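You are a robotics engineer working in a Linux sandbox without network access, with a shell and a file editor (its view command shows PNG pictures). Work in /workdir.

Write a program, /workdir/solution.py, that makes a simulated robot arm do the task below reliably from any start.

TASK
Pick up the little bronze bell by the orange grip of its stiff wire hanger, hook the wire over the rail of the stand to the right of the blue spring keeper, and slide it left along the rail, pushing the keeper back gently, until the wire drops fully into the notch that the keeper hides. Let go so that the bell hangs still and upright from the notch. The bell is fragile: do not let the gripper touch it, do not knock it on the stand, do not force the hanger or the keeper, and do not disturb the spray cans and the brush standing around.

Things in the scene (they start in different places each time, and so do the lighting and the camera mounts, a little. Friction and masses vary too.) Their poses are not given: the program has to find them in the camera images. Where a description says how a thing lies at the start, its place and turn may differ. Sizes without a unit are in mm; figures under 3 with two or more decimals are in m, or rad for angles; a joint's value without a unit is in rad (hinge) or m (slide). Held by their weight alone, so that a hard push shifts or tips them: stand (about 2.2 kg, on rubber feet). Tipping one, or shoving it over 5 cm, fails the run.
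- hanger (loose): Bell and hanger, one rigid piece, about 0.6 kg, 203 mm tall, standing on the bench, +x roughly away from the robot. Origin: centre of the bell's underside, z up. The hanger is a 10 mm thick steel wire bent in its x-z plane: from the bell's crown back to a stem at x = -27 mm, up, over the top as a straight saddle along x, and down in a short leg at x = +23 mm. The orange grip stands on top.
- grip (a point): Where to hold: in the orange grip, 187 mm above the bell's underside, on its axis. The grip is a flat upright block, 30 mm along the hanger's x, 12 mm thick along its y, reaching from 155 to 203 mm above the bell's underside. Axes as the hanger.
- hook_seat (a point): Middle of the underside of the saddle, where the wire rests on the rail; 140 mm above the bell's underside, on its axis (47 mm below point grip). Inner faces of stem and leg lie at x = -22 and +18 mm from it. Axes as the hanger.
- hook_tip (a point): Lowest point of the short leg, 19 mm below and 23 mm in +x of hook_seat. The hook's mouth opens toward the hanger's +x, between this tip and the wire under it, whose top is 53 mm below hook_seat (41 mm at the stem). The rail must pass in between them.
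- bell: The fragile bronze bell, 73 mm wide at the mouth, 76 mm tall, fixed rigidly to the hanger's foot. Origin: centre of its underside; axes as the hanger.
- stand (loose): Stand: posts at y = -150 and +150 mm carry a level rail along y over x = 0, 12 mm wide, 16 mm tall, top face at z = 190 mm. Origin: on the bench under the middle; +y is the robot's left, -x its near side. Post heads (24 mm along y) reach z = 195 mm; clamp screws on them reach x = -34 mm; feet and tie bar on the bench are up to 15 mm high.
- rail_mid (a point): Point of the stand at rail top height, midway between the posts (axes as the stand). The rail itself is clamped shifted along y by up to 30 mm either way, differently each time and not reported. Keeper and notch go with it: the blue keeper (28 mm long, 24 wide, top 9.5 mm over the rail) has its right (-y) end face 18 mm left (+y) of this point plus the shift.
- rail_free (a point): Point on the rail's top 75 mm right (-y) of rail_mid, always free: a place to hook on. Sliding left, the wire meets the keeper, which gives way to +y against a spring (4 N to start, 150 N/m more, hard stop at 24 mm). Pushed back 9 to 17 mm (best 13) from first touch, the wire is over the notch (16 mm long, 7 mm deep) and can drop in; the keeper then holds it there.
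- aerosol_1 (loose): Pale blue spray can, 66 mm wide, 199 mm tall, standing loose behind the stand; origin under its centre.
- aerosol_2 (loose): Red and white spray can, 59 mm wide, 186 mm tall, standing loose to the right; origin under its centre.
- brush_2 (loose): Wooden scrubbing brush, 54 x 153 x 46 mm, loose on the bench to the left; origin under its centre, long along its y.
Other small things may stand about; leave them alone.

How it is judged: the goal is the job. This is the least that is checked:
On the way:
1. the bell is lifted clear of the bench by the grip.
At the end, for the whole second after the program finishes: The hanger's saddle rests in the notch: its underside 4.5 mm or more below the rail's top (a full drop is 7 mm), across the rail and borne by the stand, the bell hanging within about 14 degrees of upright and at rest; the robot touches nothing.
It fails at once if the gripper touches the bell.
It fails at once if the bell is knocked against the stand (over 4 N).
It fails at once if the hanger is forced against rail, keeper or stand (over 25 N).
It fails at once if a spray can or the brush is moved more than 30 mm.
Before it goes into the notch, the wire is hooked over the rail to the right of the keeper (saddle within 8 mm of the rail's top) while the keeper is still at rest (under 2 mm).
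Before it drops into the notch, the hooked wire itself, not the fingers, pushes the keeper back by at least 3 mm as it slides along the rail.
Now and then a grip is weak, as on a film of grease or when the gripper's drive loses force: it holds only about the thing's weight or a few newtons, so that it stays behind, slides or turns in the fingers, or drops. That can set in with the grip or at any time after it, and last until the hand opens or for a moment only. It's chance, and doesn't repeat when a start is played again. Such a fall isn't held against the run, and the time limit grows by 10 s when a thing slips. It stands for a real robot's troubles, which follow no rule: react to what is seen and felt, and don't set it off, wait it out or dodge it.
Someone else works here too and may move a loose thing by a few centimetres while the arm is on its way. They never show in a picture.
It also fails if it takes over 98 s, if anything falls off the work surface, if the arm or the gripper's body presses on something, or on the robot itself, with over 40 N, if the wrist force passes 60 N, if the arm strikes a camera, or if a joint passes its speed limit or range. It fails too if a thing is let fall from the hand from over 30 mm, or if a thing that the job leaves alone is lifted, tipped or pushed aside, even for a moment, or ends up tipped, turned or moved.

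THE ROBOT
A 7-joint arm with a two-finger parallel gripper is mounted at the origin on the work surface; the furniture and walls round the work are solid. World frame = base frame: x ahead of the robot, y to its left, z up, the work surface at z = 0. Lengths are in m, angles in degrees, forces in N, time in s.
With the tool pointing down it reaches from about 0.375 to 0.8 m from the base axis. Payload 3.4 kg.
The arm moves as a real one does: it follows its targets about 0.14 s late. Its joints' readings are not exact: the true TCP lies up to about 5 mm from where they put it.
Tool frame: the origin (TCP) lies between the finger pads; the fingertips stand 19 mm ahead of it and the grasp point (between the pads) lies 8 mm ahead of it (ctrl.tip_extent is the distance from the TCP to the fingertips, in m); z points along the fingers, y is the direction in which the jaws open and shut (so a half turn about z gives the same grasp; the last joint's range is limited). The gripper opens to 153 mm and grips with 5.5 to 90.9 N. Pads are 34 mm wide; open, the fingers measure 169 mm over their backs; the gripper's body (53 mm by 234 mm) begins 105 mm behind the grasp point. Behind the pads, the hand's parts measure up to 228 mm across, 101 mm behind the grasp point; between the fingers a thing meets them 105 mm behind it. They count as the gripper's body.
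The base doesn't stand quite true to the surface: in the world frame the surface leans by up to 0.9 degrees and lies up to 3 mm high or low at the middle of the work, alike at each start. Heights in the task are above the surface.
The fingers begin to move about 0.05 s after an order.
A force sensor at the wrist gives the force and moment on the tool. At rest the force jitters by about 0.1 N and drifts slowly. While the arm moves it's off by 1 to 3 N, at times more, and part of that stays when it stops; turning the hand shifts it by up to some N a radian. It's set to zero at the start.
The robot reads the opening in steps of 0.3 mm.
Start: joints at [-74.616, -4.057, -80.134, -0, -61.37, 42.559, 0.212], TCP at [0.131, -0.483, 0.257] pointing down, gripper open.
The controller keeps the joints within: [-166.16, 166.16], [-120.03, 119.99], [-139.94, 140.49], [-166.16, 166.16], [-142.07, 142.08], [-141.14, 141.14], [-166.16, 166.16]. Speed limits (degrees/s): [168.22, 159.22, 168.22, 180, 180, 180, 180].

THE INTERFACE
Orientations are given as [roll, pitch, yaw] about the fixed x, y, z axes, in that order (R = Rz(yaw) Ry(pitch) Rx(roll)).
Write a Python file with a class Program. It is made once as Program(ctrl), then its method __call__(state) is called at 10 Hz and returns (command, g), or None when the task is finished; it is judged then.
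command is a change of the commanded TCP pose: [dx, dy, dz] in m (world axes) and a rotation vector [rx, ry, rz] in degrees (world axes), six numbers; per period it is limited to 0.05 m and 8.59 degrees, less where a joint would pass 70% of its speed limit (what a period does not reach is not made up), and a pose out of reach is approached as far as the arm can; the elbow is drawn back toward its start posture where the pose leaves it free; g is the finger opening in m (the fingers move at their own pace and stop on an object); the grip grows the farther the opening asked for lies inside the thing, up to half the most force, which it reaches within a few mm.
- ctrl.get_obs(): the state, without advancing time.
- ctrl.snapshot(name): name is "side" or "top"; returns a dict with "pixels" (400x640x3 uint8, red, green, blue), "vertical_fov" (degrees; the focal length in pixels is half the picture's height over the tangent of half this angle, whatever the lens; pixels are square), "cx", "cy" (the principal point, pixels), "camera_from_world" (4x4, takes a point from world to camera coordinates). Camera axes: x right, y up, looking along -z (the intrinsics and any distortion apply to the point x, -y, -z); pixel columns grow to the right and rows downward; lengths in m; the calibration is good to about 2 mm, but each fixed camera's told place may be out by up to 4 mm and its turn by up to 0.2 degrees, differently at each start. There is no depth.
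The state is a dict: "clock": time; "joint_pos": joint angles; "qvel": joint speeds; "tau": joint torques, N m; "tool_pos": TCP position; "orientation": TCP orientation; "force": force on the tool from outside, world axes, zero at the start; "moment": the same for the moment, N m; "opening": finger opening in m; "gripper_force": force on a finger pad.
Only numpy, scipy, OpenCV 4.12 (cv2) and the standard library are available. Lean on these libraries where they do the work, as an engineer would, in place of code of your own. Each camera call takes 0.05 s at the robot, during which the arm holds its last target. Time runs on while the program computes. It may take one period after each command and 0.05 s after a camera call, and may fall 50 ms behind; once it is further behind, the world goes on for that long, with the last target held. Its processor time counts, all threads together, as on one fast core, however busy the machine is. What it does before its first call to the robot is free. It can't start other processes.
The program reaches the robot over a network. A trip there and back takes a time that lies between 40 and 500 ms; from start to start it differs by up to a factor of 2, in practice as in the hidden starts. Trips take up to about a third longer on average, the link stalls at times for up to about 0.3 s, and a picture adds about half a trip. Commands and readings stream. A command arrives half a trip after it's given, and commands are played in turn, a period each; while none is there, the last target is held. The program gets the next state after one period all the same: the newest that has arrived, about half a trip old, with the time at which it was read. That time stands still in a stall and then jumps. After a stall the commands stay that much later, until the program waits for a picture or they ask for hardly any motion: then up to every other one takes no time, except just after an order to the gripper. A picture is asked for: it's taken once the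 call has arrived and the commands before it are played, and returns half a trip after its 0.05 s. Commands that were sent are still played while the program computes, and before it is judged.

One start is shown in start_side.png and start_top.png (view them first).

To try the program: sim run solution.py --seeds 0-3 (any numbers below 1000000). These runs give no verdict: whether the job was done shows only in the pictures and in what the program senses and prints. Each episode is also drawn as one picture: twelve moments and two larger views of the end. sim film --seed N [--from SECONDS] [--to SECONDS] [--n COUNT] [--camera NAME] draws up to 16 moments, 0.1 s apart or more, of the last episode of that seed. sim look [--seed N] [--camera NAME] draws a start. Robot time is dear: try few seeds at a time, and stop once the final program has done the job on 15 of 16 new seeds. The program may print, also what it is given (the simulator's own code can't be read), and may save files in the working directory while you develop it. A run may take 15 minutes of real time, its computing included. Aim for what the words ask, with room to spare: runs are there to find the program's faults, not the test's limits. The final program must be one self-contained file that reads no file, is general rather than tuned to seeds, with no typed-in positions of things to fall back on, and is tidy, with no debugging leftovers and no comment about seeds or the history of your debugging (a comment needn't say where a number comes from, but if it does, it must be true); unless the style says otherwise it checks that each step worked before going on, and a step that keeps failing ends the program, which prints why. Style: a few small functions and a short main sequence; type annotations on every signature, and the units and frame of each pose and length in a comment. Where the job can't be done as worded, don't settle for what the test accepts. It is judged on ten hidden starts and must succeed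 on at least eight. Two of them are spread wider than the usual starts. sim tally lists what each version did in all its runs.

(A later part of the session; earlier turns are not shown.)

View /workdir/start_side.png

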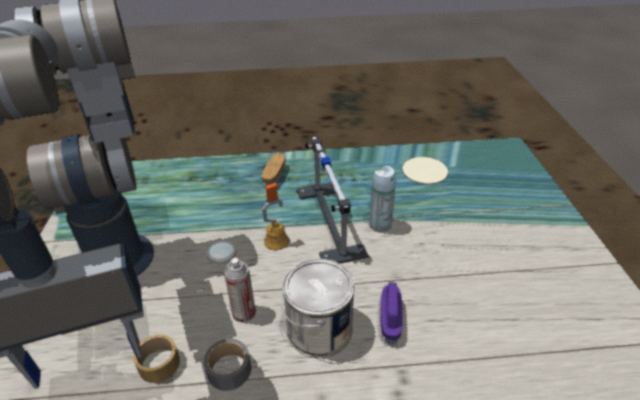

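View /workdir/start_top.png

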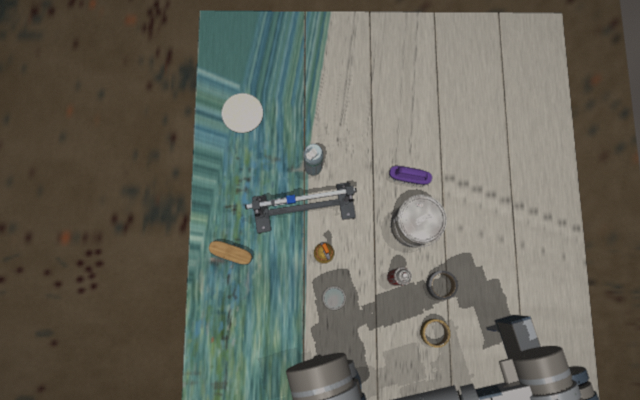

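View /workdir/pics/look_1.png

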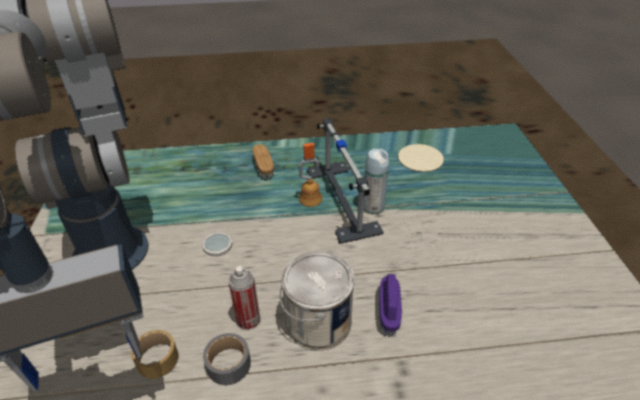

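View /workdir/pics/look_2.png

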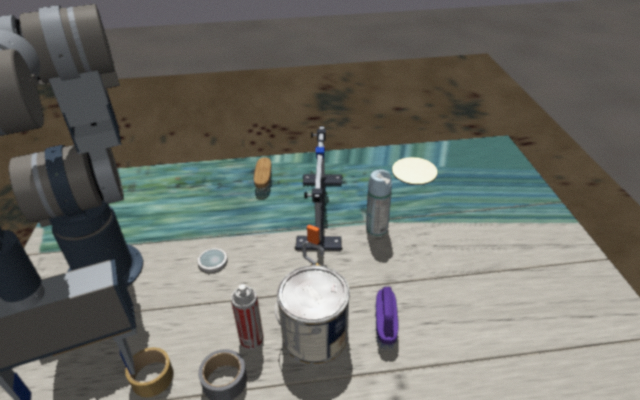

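```bash
cd /workdir; mkdir -p dev data; cat > dev/cap.py <<'E'
import pickle, time, os, numpy as np
class Program:
    def __init__(s, ctrl): s.c=ctrl
    def __call__(s, st):
        d={n:s.c.snapshot(n) for n in ('top','side')}
        d['state']=st; d['after']=s.c.get_obs()
        name=f'/workdir/data/cap_{time.time():.3f}.pkl'
        pickle.dump(d,open(name,'wb'))
        print(name, st['clock'], d['after']['clock'], s.c.tip_extent)
        return None
E
time sim run dev/cap.py --seeds 0-11; ls data pics
```

```text
seed 0: ran (2.52 s)
  peaks (forces smoothed over 0.04 s; joint_speed as a share of its limit): {'wrist_N': 0.01, 'joint_speed': 0.0}
  printed:
    /workdir/data/cap_1799222915.769.pkl 0.0 1.0 0.019
seed 1: ran (2.23 s)
  peaks (forces smoothed over 0.04 s; joint_speed as a share of its limit): {'wrist_N': 0.01, 'joint_speed': 0.0}
  printed:
    /workdir/data/cap_1799222915.278.pkl 0.0 0.75 0.019
seed 2: ran (2.16 s)
  peaks (forces smoothed over 0.04 s; joint_speed as a share of its limit): {'wrist_N': 0.01, 'joint_speed': 0.0}
  printed:
    /workdir/data/cap_1799222915.339.pkl 0.0 0.725 0.019
seed 3: ran (2.45 s)
  peaks (forces smoothed over 0.04 s; joint_speed as a share of its limit): {'wrist_N': 0.01, 'joint_speed': 0.0}
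  printed:
    /workdir/data/cap_1799222915.723.pkl 0.0 0.9833 0.019
seed 4: ran (2.58 s)
  peaks (forces smoothed over 0.04 s; joint_speed as a share of its limit): {'wrist_N': 0.01, 'joint_speed': 0.0}
  printed:
    /workdir/data/cap_1799222919.107.pkl 0.0 1.0917 0.019
seed 5: ran (2.25 s)
  peaks (forces smoothed over 0.04 s; joint_speed as a share of its limit): {'wrist_N': 0.01, 'joint_speed': 0.0}
  printed:
    /workdir/data/cap_1799222918.832.pkl 0.0 0.8 0.019
seed 6: ran (2.3 s)
  peaks (forces smoothed over 0.04 s; joint_speed as a share of its limit): {'wrist_N': 0.01, 'joint_speed': 0.0}
  printed:
    /workdir/data/cap_1799222919.290.pkl 0.0 0.85 0.019
seed 7: ran (2.07 s)
  peaks (forces smoothed over 0.04 s; joint_speed as a share of its limit): {'wrist_N': 0.01, 'joint_speed': 0.0}
  printed:
    /workdir/data/cap_1799222920.057.pkl 0.0 0.65 0.019
seed 8: ran (2.14 s)
  peaks (forces smoothed over 0.04 s; joint_speed as a share of its limit): {'wrist_N': 0.01, 'joint_speed': 0.0}
  printed:
    /workdir/data/cap_1799222922.055.pkl 0.0 0.725 0.019
seed 9: ran (2.41 s)
  peaks (forces smoothed over 0.04 s; joint_speed as a share of its limit): {'wrist_N': 0.01, 'joint_speed': 0.0}
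  printed:
    /workdir/data/cap_1799222922.823.pkl 0.0 0.9333 0.019
seed 10: ran (2.28 s)
  peaks (forces smoothed over 0.04 s; joint_speed as a share of its limit): {'wrist_N': 0.01, 'joint_speed': 0.0}
  printed:
    /workdir/data/cap_1799222922.190.pkl 0.0 0.8083 0.019
seed 11: ran (2.13 s)
  peaks (forces smoothed over 0.04 s; joint_speed as a share of its limit): {'wrist_N': 0.01, 'joint_speed': 0.0}
  printed:
    /workdir/data/cap_1799222922.984.pkl 0.0 0.7 0.019
12 run
data:
cap_1799222915.278.pkl
cap_1799222915.339.pkl
cap_1799222915.723.pkl
cap_1799222915.769.pkl
cap_1799222918.832.pkl
cap_1799222919.107.pkl
cap_1799222919.290.pkl
cap_1799222920.057.pkl
cap_1799222922.055.pkl
cap_1799222922.190.pkl
cap_1799222922.823.pkl
cap_1799222922.984.pkl

pics:
look_1.png
look_2.png

real	0m10.672s
user	0m0.021s
sys	0m0.012s
```

```bash
cd /workdir/data; i=0; for t in 15.769 15.278 15.339 15.723 19.107 18.832 19.290 20.057 22.055 22.823 22.190 22.984; do mv cap_17992229$t.pkl s$i.pkl; i=$((i+1)); done; cd ..; python3 -c "
import pickle,cv2,numpy as np
np.set_printoptions(precision=4,suppress=True)
T=[];S=[]
for i in range(12):
    d=pickle.load(open(f'data/s{i}.pkl','rb'))
    if i<2:
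        for n in ('top','side'):
            print({k:v for k,v in d[n].items() if k!='pixels'}); print(np.linalg.inv(d[n]['camera_from_world']))
        print(d['state'])
    T.append(cv2.resize(d['top']['pixels'][110:330,180:440,::-1],None,fx=1.9,fy=1.9,interpolation=cv2.INTER_CUBIC))
    S.append(cv2.resize(d['side']['pixels'][90:310,190:450,::-1],None,fx=1.9,fy=1.9,interpolation=cv2.INTER_CUBIC))
for n,L in (('T',T),('S',S)):
    cv2.imwrite(f'/tmp/{n}.png',cv2.vconcat([cv2.hconcat(L[i:i+4]) for i in (0,4,8)]))
"
```

View /tmp/T.png

View /tmp/S.png

```text
{'vertical_fov': 44.1026302805586, 'cx': 316.17221655002874, 'cy': 201.1082953259865, 'camera_from_world': array([[ 0.004 , -0.9999,  0.0127,  0.0664],
       [ 0.9862,  0.0061,  0.1653, -0.6213],
       [-0.1653,  0.0119,  0.9862, -1.6277],
       [ 0.    ,  0.    ,  0.    ,  1.    ]])}
[[ 0.004   0.9862 -0.1653  0.3434]
 [-0.9999  0.0061  0.0119  0.0895]
 [ 0.0127  0.1653  0.9862  1.707 ]
 [ 0.      0.      0.      1.    ]]
{'vertical_fov': 44.87026411700094, 'cx': 322.37213935271836, 'cy': 193.5807073626596, 'camera_from_world': array([[ 0.9906, -0.1358, -0.0163, -0.5758],
       [ 0.0987,  0.6271,  0.7726, -0.1907],
       [-0.0948, -0.767 ,  0.6346, -1.3027],
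       [ 0.    ,  0.    ,  0.    ,  1.    ]])}
[[ 0.9906  0.0987 -0.0948  0.4657]
 [-0.1358  0.6271 -0.767  -0.9578]
 [-0.0163  0.7726  0.6346  0.9647]
 [ 0.      0.      0.      1.    ]]
{'clock': 0.0, 'joint_pos': array([-74.6181,  -4.0388, -80.1838,   0.0051, -61.3775,  42.5535,
         0.2152]), 'qvel': array([-0.0456, -0.0185, -0.0591, -0.0163,  0.063 ,  0.1221,  0.022 ]), 'tau': array([  0.1684, -38.0489,  41.3294,  -1.3671,   3.1553,   0.0765,
         0.0426]), 'tool_pos': array([ 0.1308, -0.4822,  0.2569]), 'orientation': array([179.9954,  -0.076 , 105.1679]), 'force': array([0., 0., 0.]), 'moment': array([-0.0025, -0.0016, -0.0037]), 'gripper_force': 0.0, 'opening': 0.152892}
{'vertical_fov': 44.1026302805586, 'cx': 316.17221655002874, 'cy': 201.1082953259865, 'camera_from_world': array([[-0.0192, -0.9997,  0.014 ,  0.0608],
       [ 0.9892, -0.017 ,  0.1454, -0.5884],
       [-0.1451,  0.0166,  0.9893, -1.6371],
       [ 0.    ,  0.    ,  0.    ,  1.    ]])}
[[-0.0192  0.9892 -0.1451  0.3456]
 [-0.9997 -0.017   0.0166  0.078 ]
 [ 0.014   0.1454  0.9893  1.7043]
 [ 0.      0.      0.      1.    ]]
{'vertical_fov': 44.87026411700094, 'cx': 322.37213935271836, 'cy': 193.5807073626596, 'camera_from_world': array([[ 0.9935, -0.1138, -0.0073, -0.5813],
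       [ 0.0803,  0.6531,  0.753 , -0.1605],
       [-0.0809, -0.7486,  0.658 , -1.3237],
       [ 0.    ,  0.    ,  0.    ,  1.    ]])}
[[ 0.9935  0.0803 -0.0809  0.4833]
 [-0.1138  0.6531 -0.7486 -0.9523]
 [-0.0073  0.753   0.658   0.9876]
 [ 0.      0.      0.      1.    ]]
{'clock': 0.0, 'joint_pos': array([-74.6161,  -4.0369, -80.1866,   0.003 , -61.3769,  42.5589,
         0.2111]), 'qvel': array([-0.0374,  0.0023,  0.0479,  0.0322,  0.07  ,  0.0795,  0.0381]), 'tau': array([  0.1746, -38.0027,  41.3517,  -1.312 ,   3.1965,   0.0943,
         0.0419]), 'tool_pos': array([ 0.1308, -0.4822,  0.2568]), 'orientation': array([179.9974,  -0.0855, 105.1735]), 'force': array([0., 0., 0.]), 'moment': array([ 0.0037, -0.0084,  0.0025]), 'gripper_force': 0.0, 'opening': 0.152892}
```

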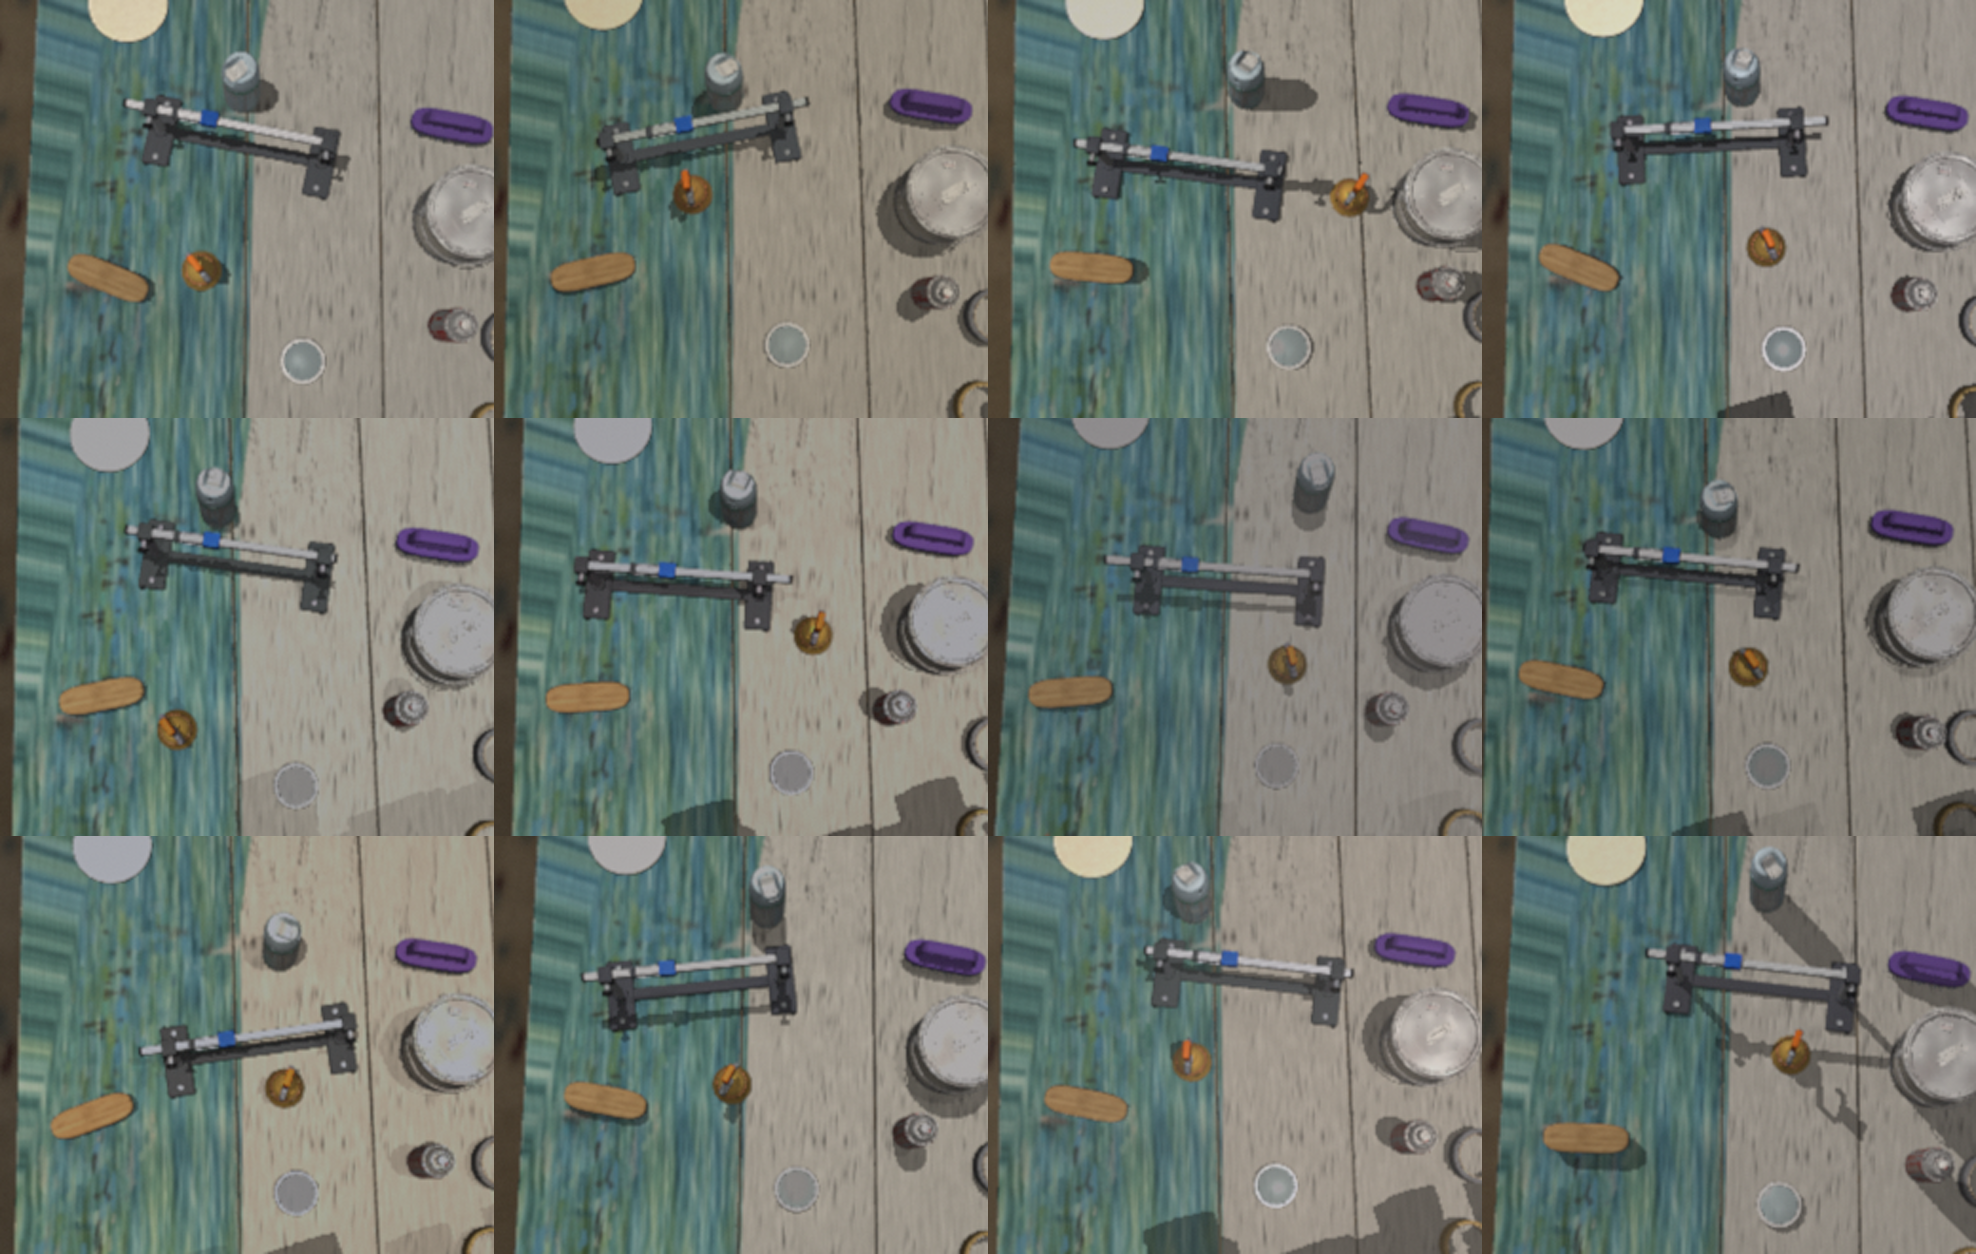

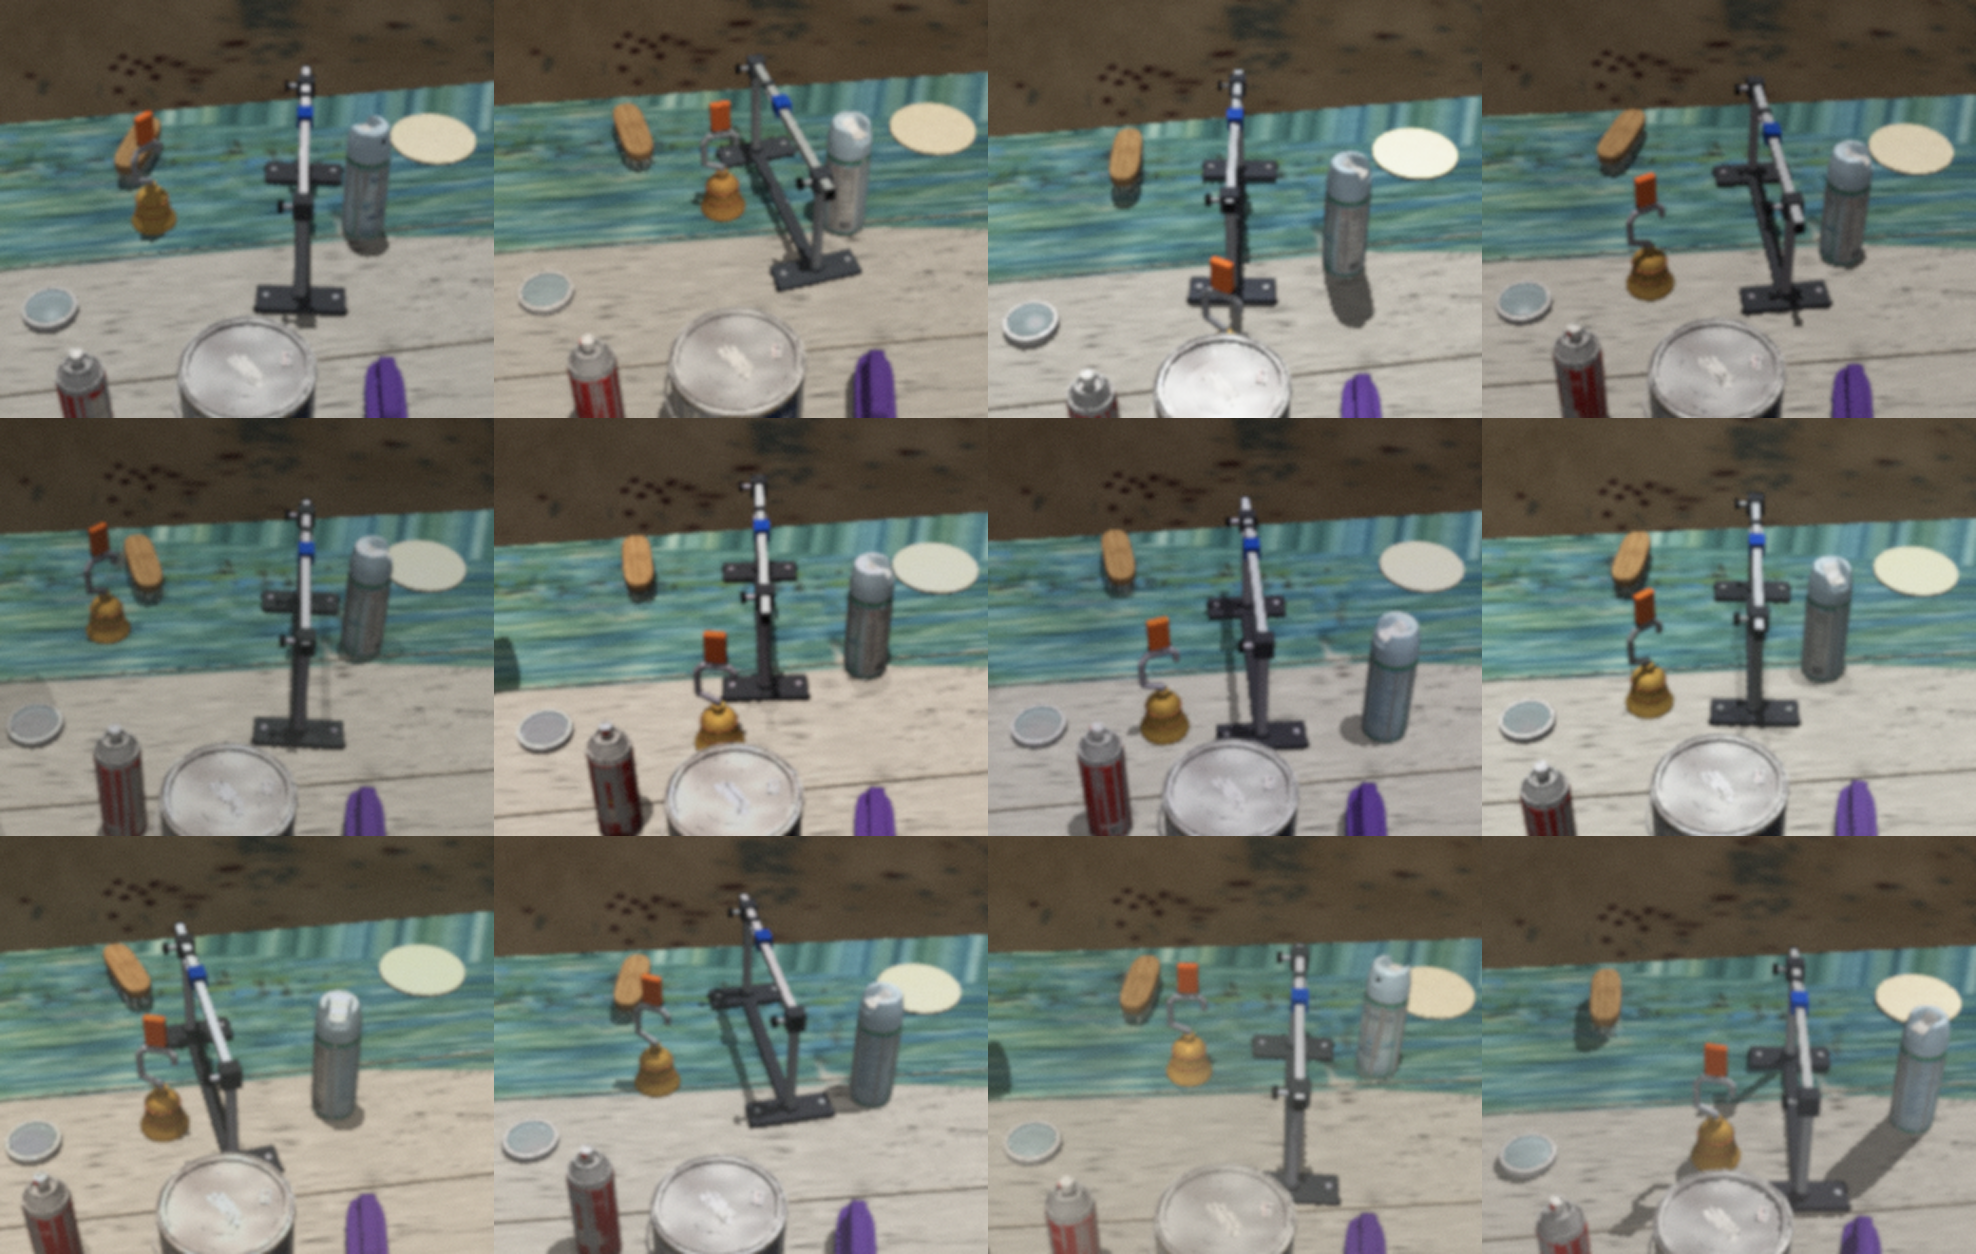

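```bash
cd /workdir; cat > dev/col.py <<'E'
import pickle,cv2,numpy as np
rows=[]
for i in (0,2,4,6,9,10):
    d=pickle.load(open(f'data/s{i}.pkl','rb'))
    col=[]
    for n in ('top','side'):
        p=d[n]['pixels'].astype(np.float32); r,g,b=cv2.split(p)
        o=(r-g)/(r+g+20)
        o2=cv2.GaussianBlur(o*(r-b>40),(0,0),2); o2[:, :230]=0; o2[290:]=0
        if n=='side': o2[260:,:270]=0
        y,x=np.unravel_index(o2.argmax(),o.shape)
        bl=(b-g)/(b+g+20)*(g>r); b2=cv2.GaussianBlur(bl,(0,0),2); b2[:,:100]=0
        yb,xb=np.unravel_index(b2.argmax(),o.shape)
        print(i,n,p[y,x],o[y,x].round(2),'blue',p[yb,xb],bl[yb,xb].round(2))
        y0=y-15 if n=='side' else y-30
        sl=np.s_[y0:y0+64,x-26:x+26]
        gold=(g-b)/(g+b+20)*(r>g)
        col.append(cv2.resize(p[sl][...,::-1].astype(np.uint8),None,fx=5,fy=5,interpolation=cv2.INTER_NEAREST))
        for m in (o/0.5,gold/0.6):
            col.append(cv2.resize(cv2.applyColorMap(np.clip(m[sl]*255,0,255).astype(np.uint8),cv2.COLORMAP_JET),None,fx=5,fy=5,interpolation=cv2.INTER_NEAREST))
    rows.append(cv2.hconcat(col))
cv2.imwrite('/tmp/z.png',cv2.vconcat(rows))
E
python3 dev/col.py
```

View /tmp/z.png

```text
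0 top [211. 114.  48.] 0.28 blue [ 40.  80. 150.] 0.28
0 side [96. 44. 17.] 0.32 blue [ 29.  65. 156.] 0.38
2 top [199. 102.  36.] 0.3 blue [ 48.  84. 154.] 0.27
2 side [109.  50.  21.] 0.33 blue [ 42.  84. 182.] 0.34
4 top [166. 110.  47.] 0.19 blue [ 46.  90. 165.] 0.27
4 side [101.  48.  20.] 0.31 blue [ 35.  70. 151.] 0.34
6 top [143. 104.  53.] 0.15 blue [ 54.  84. 141.] 0.23
6 side [109.  50.  22.] 0.33 blue [ 27.  65. 160.] 0.39
9 top [172. 120.  53.] 0.17 blue [ 58.  94. 162.] 0.25
9 side [100.  53.  29.] 0.27 blue [ 38.  72. 163.] 0.36
10 top [202. 110.  56.] 0.28 blue [ 58.  93. 160.] 0.25
10 side [142.  73.  42.] 0.29 blue [ 50.  86. 164.] 0.29
```

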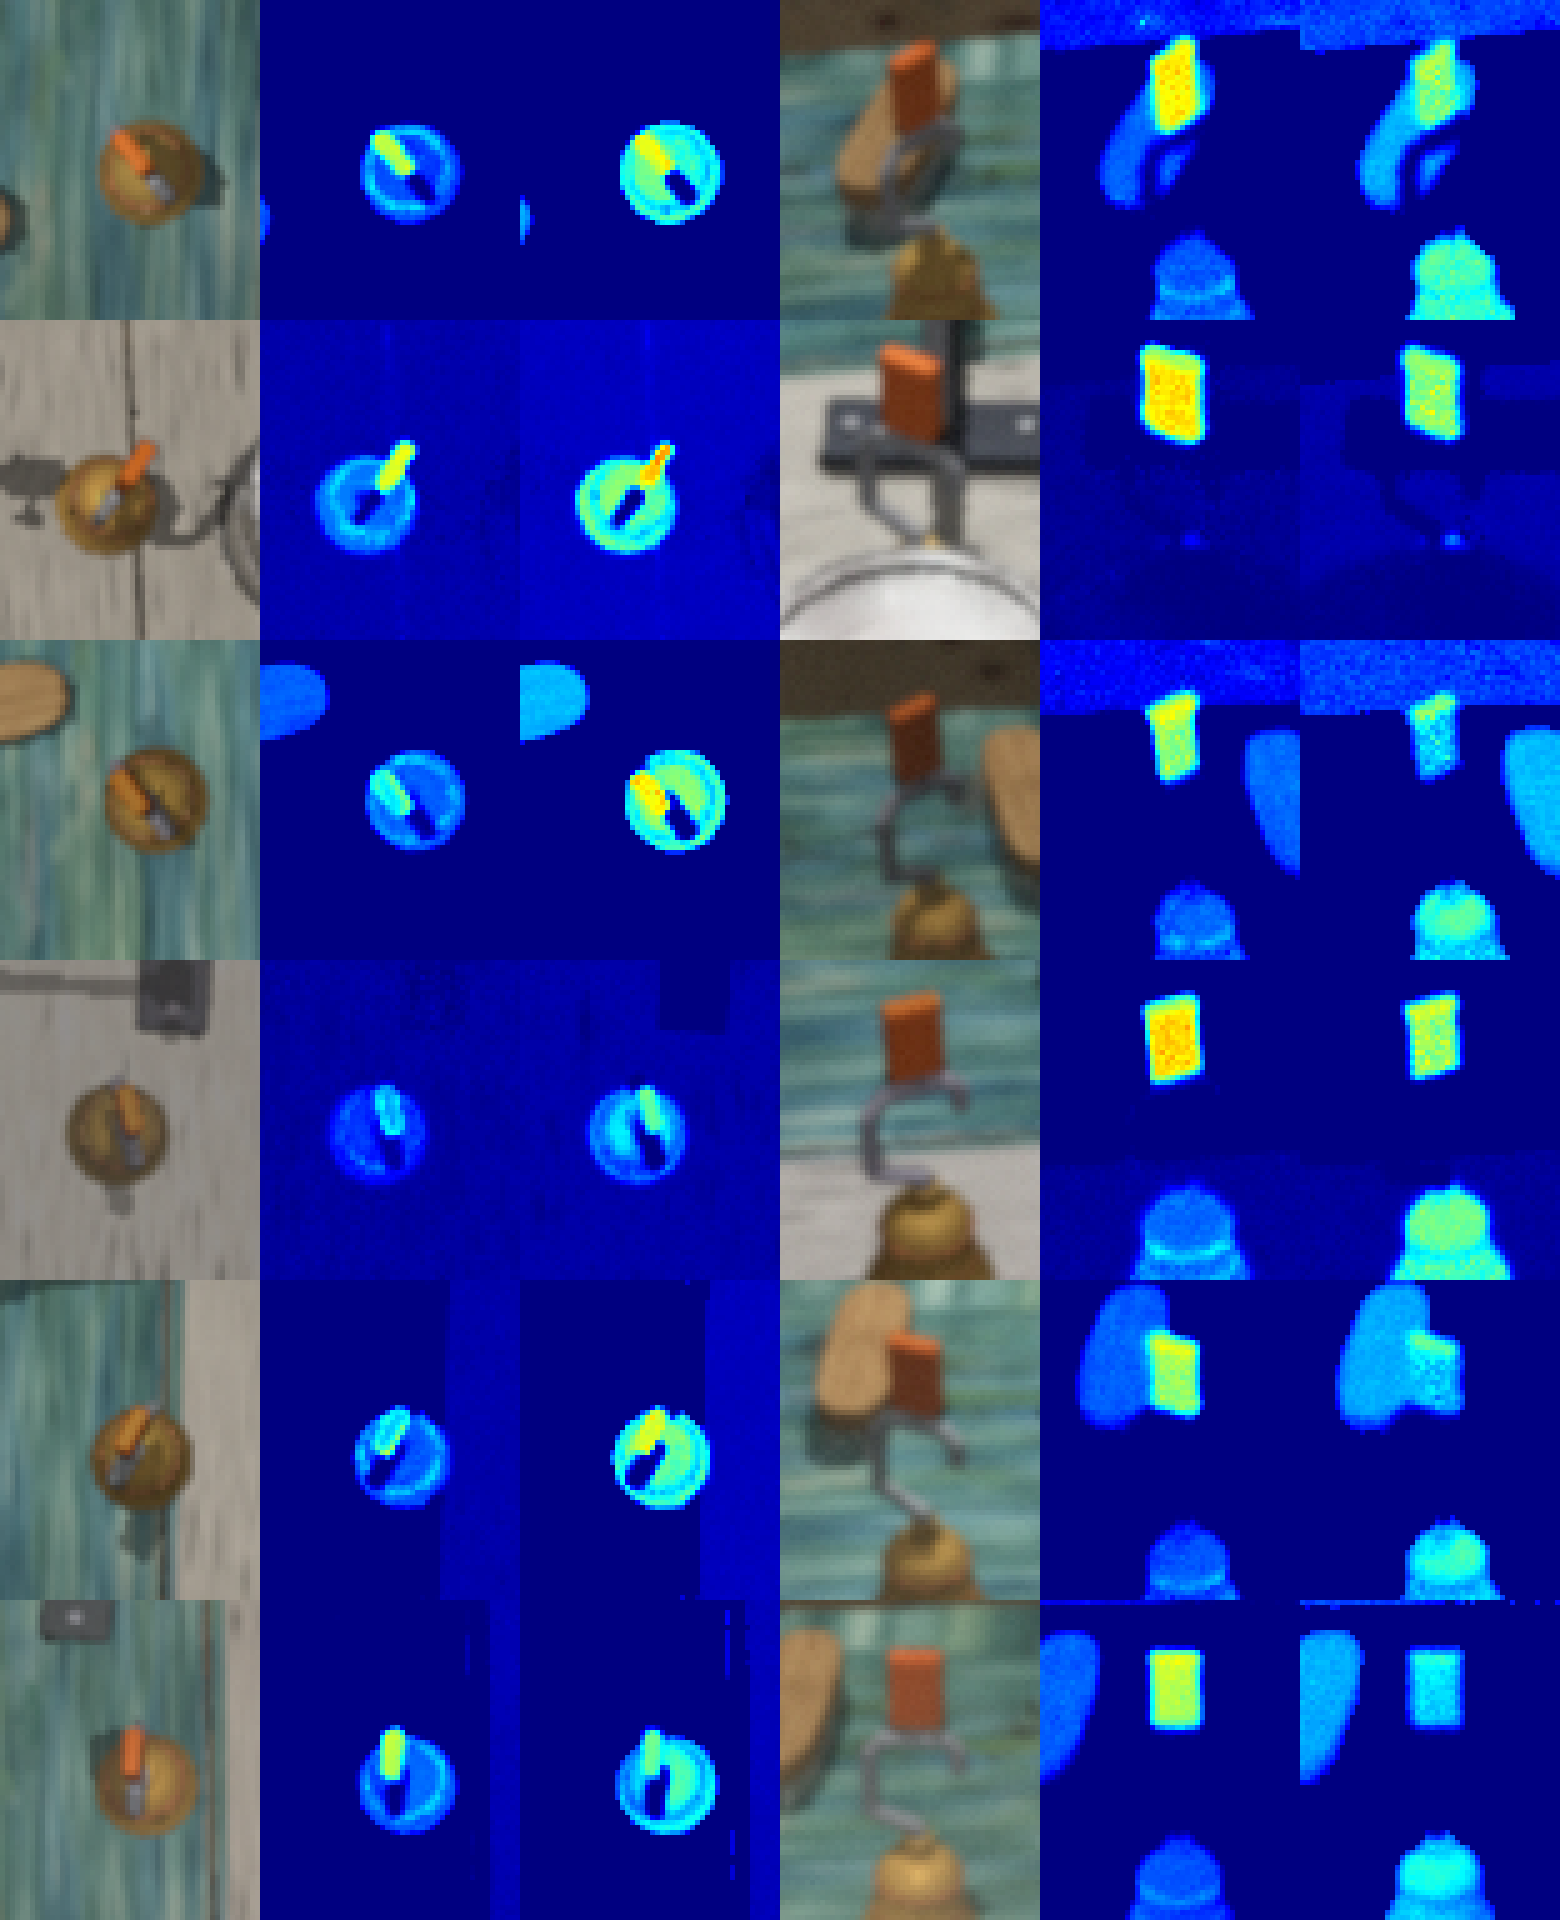

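```bash
cd /workdir; cat > dev/vis.py <<'E'
import itertools
from dataclasses import dataclass
import cv2
import numpy as np
from scipy.optimize import least_squares
from scipy.spatial.transform import Rotation

def box(x,y,z): return np.array(list(itertools.product(x,y,z)))*1e-3
def lathe(profile):
    a=np.linspace(0,2*np.pi,20,endpoint=False)
    rings=[np.c_[r*np.cos(a),r*np.sin(a),np.full(20,z)]*1e-3 for r,z in profile]
    return [np.vstack(p) for p in zip(rings,rings[1:])]
GRIP=[box((-15,15),(-6,6),(155,203))]
PROF=[(36.5,0),(36,4),(28,22),(24,48),(17,61),(7,66),(6,76)]
BELL=lathe(PROF)
WIRE=[box((-32,-22),(-5,5),(90,140)),box((-27,23),(-5,5),(140,150)),box((18,28),(-5,5),(121,145)),
      np.vstack([box((-27,),(-5,5),(85,95)),box((2,),(-5,5),(76,86))])]
KEEPER=[box((-12,12),(0,28),(-19,9.5))]
RAIL=[box((-6,6),(-60,0),(-16,0))]

class View:
    def __init__(s,shot):
        s.rgb=shot['pixels'].astype(np.float32)
        s.f=s.rgb.shape[0]/2/np.tan(np.radians(shot['vertical_fov'])/2)
        s.c=np.array([shot['cx'],shot['cy']])
        T=np.diag([1,-1,-1,1])@shot['camera_from_world']
        s.R,s.t=T[:3,:3],T[:3,3]; s.eye=-s.R.T@s.t
        r,g,b=cv2.split(s.rgb)
        s.maps={'red':np.clip((r-g)/(r+g+20),0,None),'gold':np.clip((np.minimum(r,g)-b)/(g+b+20),0,None)*np.clip((r-g)/8+.5,0,1),
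                'blue':np.clip((b-np.maximum(r,g))/(b+g+20),0,None)}
    def project(s,p):
        q=p@s.R.T+s.t
        return s.c+s.f*q[...,:2]/q[...,2:]
    def ray(s,px): return s.R.T@np.append((px-s.c)/s.f,1)
    def at_height(s,px,z):
        d=s.ray(px); return s.eye+d*(z-s.eye[2])/d[2]

def place(pts,pos,yaw):
    c,s=np.cos(np.radians(yaw)),np.sin(np.radians(yaw))
    return pts@np.array([[c,s,0],[-s,c,0],[0,0,1]])+pos
def cover(view,layers,pos,yaw,lo,size):
    out=[];free=1.0
    for solids in layers:
        m=np.zeros((size[1]*4,size[0]*4),np.uint8)
        for so in solids:
            px=(view.project(place(so,pos,yaw))-lo+0.5)*4-0.5
            cv2.fillConvexPoly(m,cv2.convexHull(np.round(px*16).astype(np.int32)),255,cv2.LINE_AA,4)
        m=cv2.erode(m,np.ones((3,3),np.uint8))
        m=cv2.resize(m,tuple(size),interpolation=cv2.INTER_AREA).astype(np.float32)/255
        out.append(cv2.GaussianBlur(m*free,(0,0),0.7).ravel()); free=free*(1-m)
    return out
def fit(view,layers,colours,pos,yaw,turn=True,margin=5):
    px=view.project(place(np.vstack(sum(layers,[])),pos,yaw))
    lo=np.floor(px.min(0)).astype(int)-margin; hi=np.ceil(px.max(0)).astype(int)+margin
    size=hi-lo
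    seen=np.stack([view.maps[c][lo[1]:hi[1],lo[0]:hi[0]].ravel() for c in colours],1)
    def un(q): return pos+np.array([q[0],q[1],0])*1e-3, yaw+(q[2]*3 if turn else 0)
    def res(q):
        A=np.stack(cover(view,layers,*un(q),lo,size)+[np.ones(len(seen))],1)
        k=np.linalg.lstsq(A,seen,rcond=None)[0]
        return (A@k-seen).ravel()
    def jac(q): return np.stack([(res(q+e)-res(q-e)) for e in np.eye(len(q))*.5],1)
    r=least_squares(res,np.zeros(3 if turn else 2),jac,x_scale=3.,max_nfev=12,ftol=1e-3,loss='soft_l1',f_scale=0.05)
    q=1-(r.fun**2).sum()/((seen-seen.mean(0))**2).sum()
    return *un(r.x),q
def rail_yaw(views,k):
    yaws=np.arange(-45,45,0.25); ys=np.r_[np.linspace(-0.115,-0.01,30),np.linspace(.035,.07,8)]
    sc=np.zeros(len(yaws))
    for v in views:
        pts=np.array([[(x,y,0) for y in ys] for x in (-.012,0,.012)])
        px=np.stack([v.project(place(pts,k,y)) for y in yaws]).astype(np.float32).reshape(len(yaws),-1,2)
        b=cv2.remap(v.rgb[...,2],px,None,cv2.INTER_LINEAR).reshape(len(yaws),3,-1)
        sc+=np.minimum(b[:,1]-b[:,0],b[:,1]-b[:,2]).clip(-20,None).mean(1)
    return yaws[sc.argmax()],sc.max()
def peak(v,c,lo,hi,z):
    m=cv2.GaussianBlur(v.maps[c],(0,0),2.5)
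    poly=v.project(box((lo[0],hi[0]),(lo[1],hi[1]),(z,)))
    k=np.zeros(m.shape,np.uint8);cv2.fillConvexPoly(k,cv2.convexHull(poly.astype(np.int32)),1)
    _,val,_,p=cv2.minMaxLoc(m,k); return v.at_height(np.array(p,float),z*1e-3),val
if __name__=='__main__':
    import pickle,time
    np.set_printoptions(precision=1,suppress=True)
    tiles=[]
    for i in range(12):
        d=pickle.load(open(f'data/s{i}.pkl','rb')); t0=time.process_time()
        S,T=View(d['side']),View(d['top'])
        p,val=peak(S,'red',(300,-250),(800,350),180); p[2]=0
        ps,ys,qs=fit(S,[GRIP],['red'],p,0); ps,ys,qs=fit(S,[GRIP],['red'],ps,ys)
        pt,yt,qt=fit(T,[GRIP,WIRE,BELL],['red','gold'],ps,ys)
        pb,_,qb=fit(S,[BELL],['gold'],ps,ys,False)
        k,kv=peak(S,'blue',(300,-250),(800,350),190)
        ky,_=rail_yaw([S],k-[0,.012,0]); k=place(np.array([0,-.010,0]),k,ky)
        ks,_,kq=fit(S,[RAIL,KEEPER],['blue'],k,ky,False); kys,sc=rail_yaw([S],ks)
        kt,_,ktq=fit(T,[RAIL,KEEPER],['blue'],ks,kys,False); kyt,sc2=rail_yaw([T],kt)
        print(i,f'{val:.2f}',ps[:2]*1e3,f'yaw {ys:.1f} {yt:.1f} q {qs:.2f} {qt:.2f} top-side',(pt-ps)[:2]*1e3,'bell',(pb-ps)[:2]*1e3,f'{qb:.2f} | {kv:.2f}',ks[:2]*1e3,(kt-ks)[:2]*1e3,f'{kys} {kyt} {sc:.0f} {sc2:.0f} q {kq:.2f} {ktq:.2f} t {time.process_time()-t0:.2f}')
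        if i<6:
          row=[]
          for v,parts,p,y,c in ((S,GRIP+WIRE+BELL,ps,ys,ps+[0,0,.1]),(T,GRIP+WIRE+BELL,pt,yt,pt+[0,0,.1]),(S,KEEPER+RAIL,ks,kys,ks),(T,KEEPER+RAIL,kt,kyt,kt)):
            Z=6 if len(parts)>3 else 12; h=240//Z
            o=np.round(v.project(c)).astype(int)-[h*2//3,h]
            im=cv2.resize(v.rgb[o[1]:o[1]+2*h,o[0]:o[0]+h*4//3,::-1].astype(np.uint8),None,fx=Z,fy=Z,interpolation=cv2.INTER_CUBIC)
            for so in parts: cv2.polylines(im,[cv2.convexHull(((v.project(place(so,p,y))-o+.5)*Z).astype(np.int32))],True,(0,255,0),1)
            row.append(cv2.resize(im,(320,480)))
          tiles.append(cv2.vconcat(row))
    cv2.imwrite('/tmp/z.png',cv2.hconcat(tiles))
E
python3 dev/vis.py
```

View /tmp/z.png

```text
0 0.30 [447.1 179. ] yaw 51.7 38.9 q 0.87 0.95 top-side [ 3.9 -4.8] bell [-1.4 -2.2] 0.94 | 0.26 [682.5 145.8] [ 6.3 -4.6] -10.5 -11.75 88 60 q 0.84 0.96 t 0.08
1 0.31 [565.3 155.2] yaw -4.0 7.4 q 0.96 0.94 top-side [-5.4  7.3] bell [ 0.1 -0.6] 0.97 | 0.27 [660.7 146.9] [-5.5  5.1] 10.0 10.75 52 41 q 0.86 0.97 t 0.07
2 0.32 [ 560.8 -122.1] yaw -6.4 -34.2 q 0.94 0.95 top-side [ 2.3 -8. ] bell [  2.3 -16.5] 0.13 | 0.26 [614.9 200.1] [ 3.9 -8.8] -9.25 -10.0 90 54 q 0.86 0.94 t 0.08
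3 0.31 [474.5  18.4] yaw 0.2 24.9 q 0.90 0.94 top-side [-2.  -3.2] bell [-0.1 -0.3] 0.92 | 0.27 [665.6 112.7] [-2.1 -3.9] 1.25 2.5 53 48 q 0.84 0.93 t 0.07
4 0.25 [390.8 205.8] yaw 4.8 34.9 q 0.79 0.94 top-side [-1.8 -4. ] bell [-0.6 -5.3] 0.90 | 0.24 [692.2 114.9] [-2.  -3.3] -9.5 -10.25 81 28 q 0.80 0.93 t 0.07
5 0.33 [536.1 -49.1] yaw -2.9 -16.6 q 0.92 0.92 top-side [ 1.2 -6. ] bell [ 0.1 10.1] 0.65 | 0.26 [626.2 196.5] [  0.9 -10.5] -5.0 -5.25 105 49 q 0.79 0.94 t 0.07
6 0.32 [475.  -19.3] yaw 0.2 15.0 q 0.93 0.93 top-side [-1.6 -8.2] bell [0.7 0.4] 0.95 | 0.29 [622.9 141.3] [-1.3 -8.9] -2.75 -2.5 87 25 q 0.85 0.93 t 0.07
7 0.26 [462.2  28.7] yaw 0.9 35.2 q 0.80 0.95 top-side [ 6.5 -5.9] bell [ 0.9 -2.3] 0.95 | 0.25 [632.8 143.3] [ 6.2 -4.8] -6.0 -6.5 90 40 q 0.80 0.96 t 0.08
8 0.26 [479.5   3.3] yaw 0.4 -18.9 q 0.95 0.93 top-side [-2.9  1.6] bell [-0.8 -0.5] 0.89 | 0.24 [546.8  92.5] [-2.4 -0.4] 6.75 7.25 90 39 q 0.81 0.98 t 0.07
9 0.25 [469.2 119. ] yaw -39.9 -28.8 q 0.75 0.92 top-side [12.8 -7.8] bell [ 2.9 -4.4] 0.93 | 0.24 [650.1 211.4] [10.7 -6.6] 6.75 5.5 65 55 q 0.83 0.89 t 0.07
10 0.26 [516.2 149.1] yaw -2.1 -8.6 q 0.97 0.94 top-side [ 3.  -7.6] bell [-0.1 -1.6] 0.96 | 0.23 [668.  63.] [ 2.2 -9.7] -8.5 -8.5 77 45 q 0.88 0.93 t 0.07
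11 0.25 [557.5 -21. ] yaw -5.7 -17.7 q 0.95 0.93 top-side [-6.5 -9.6] bell [0.9 0.3] 0.89 | 0.26 [686.   72.9] [ -6.  -11.2] -5.25 -5.5 67 34 q 0.91 0.94 t 0.08
```

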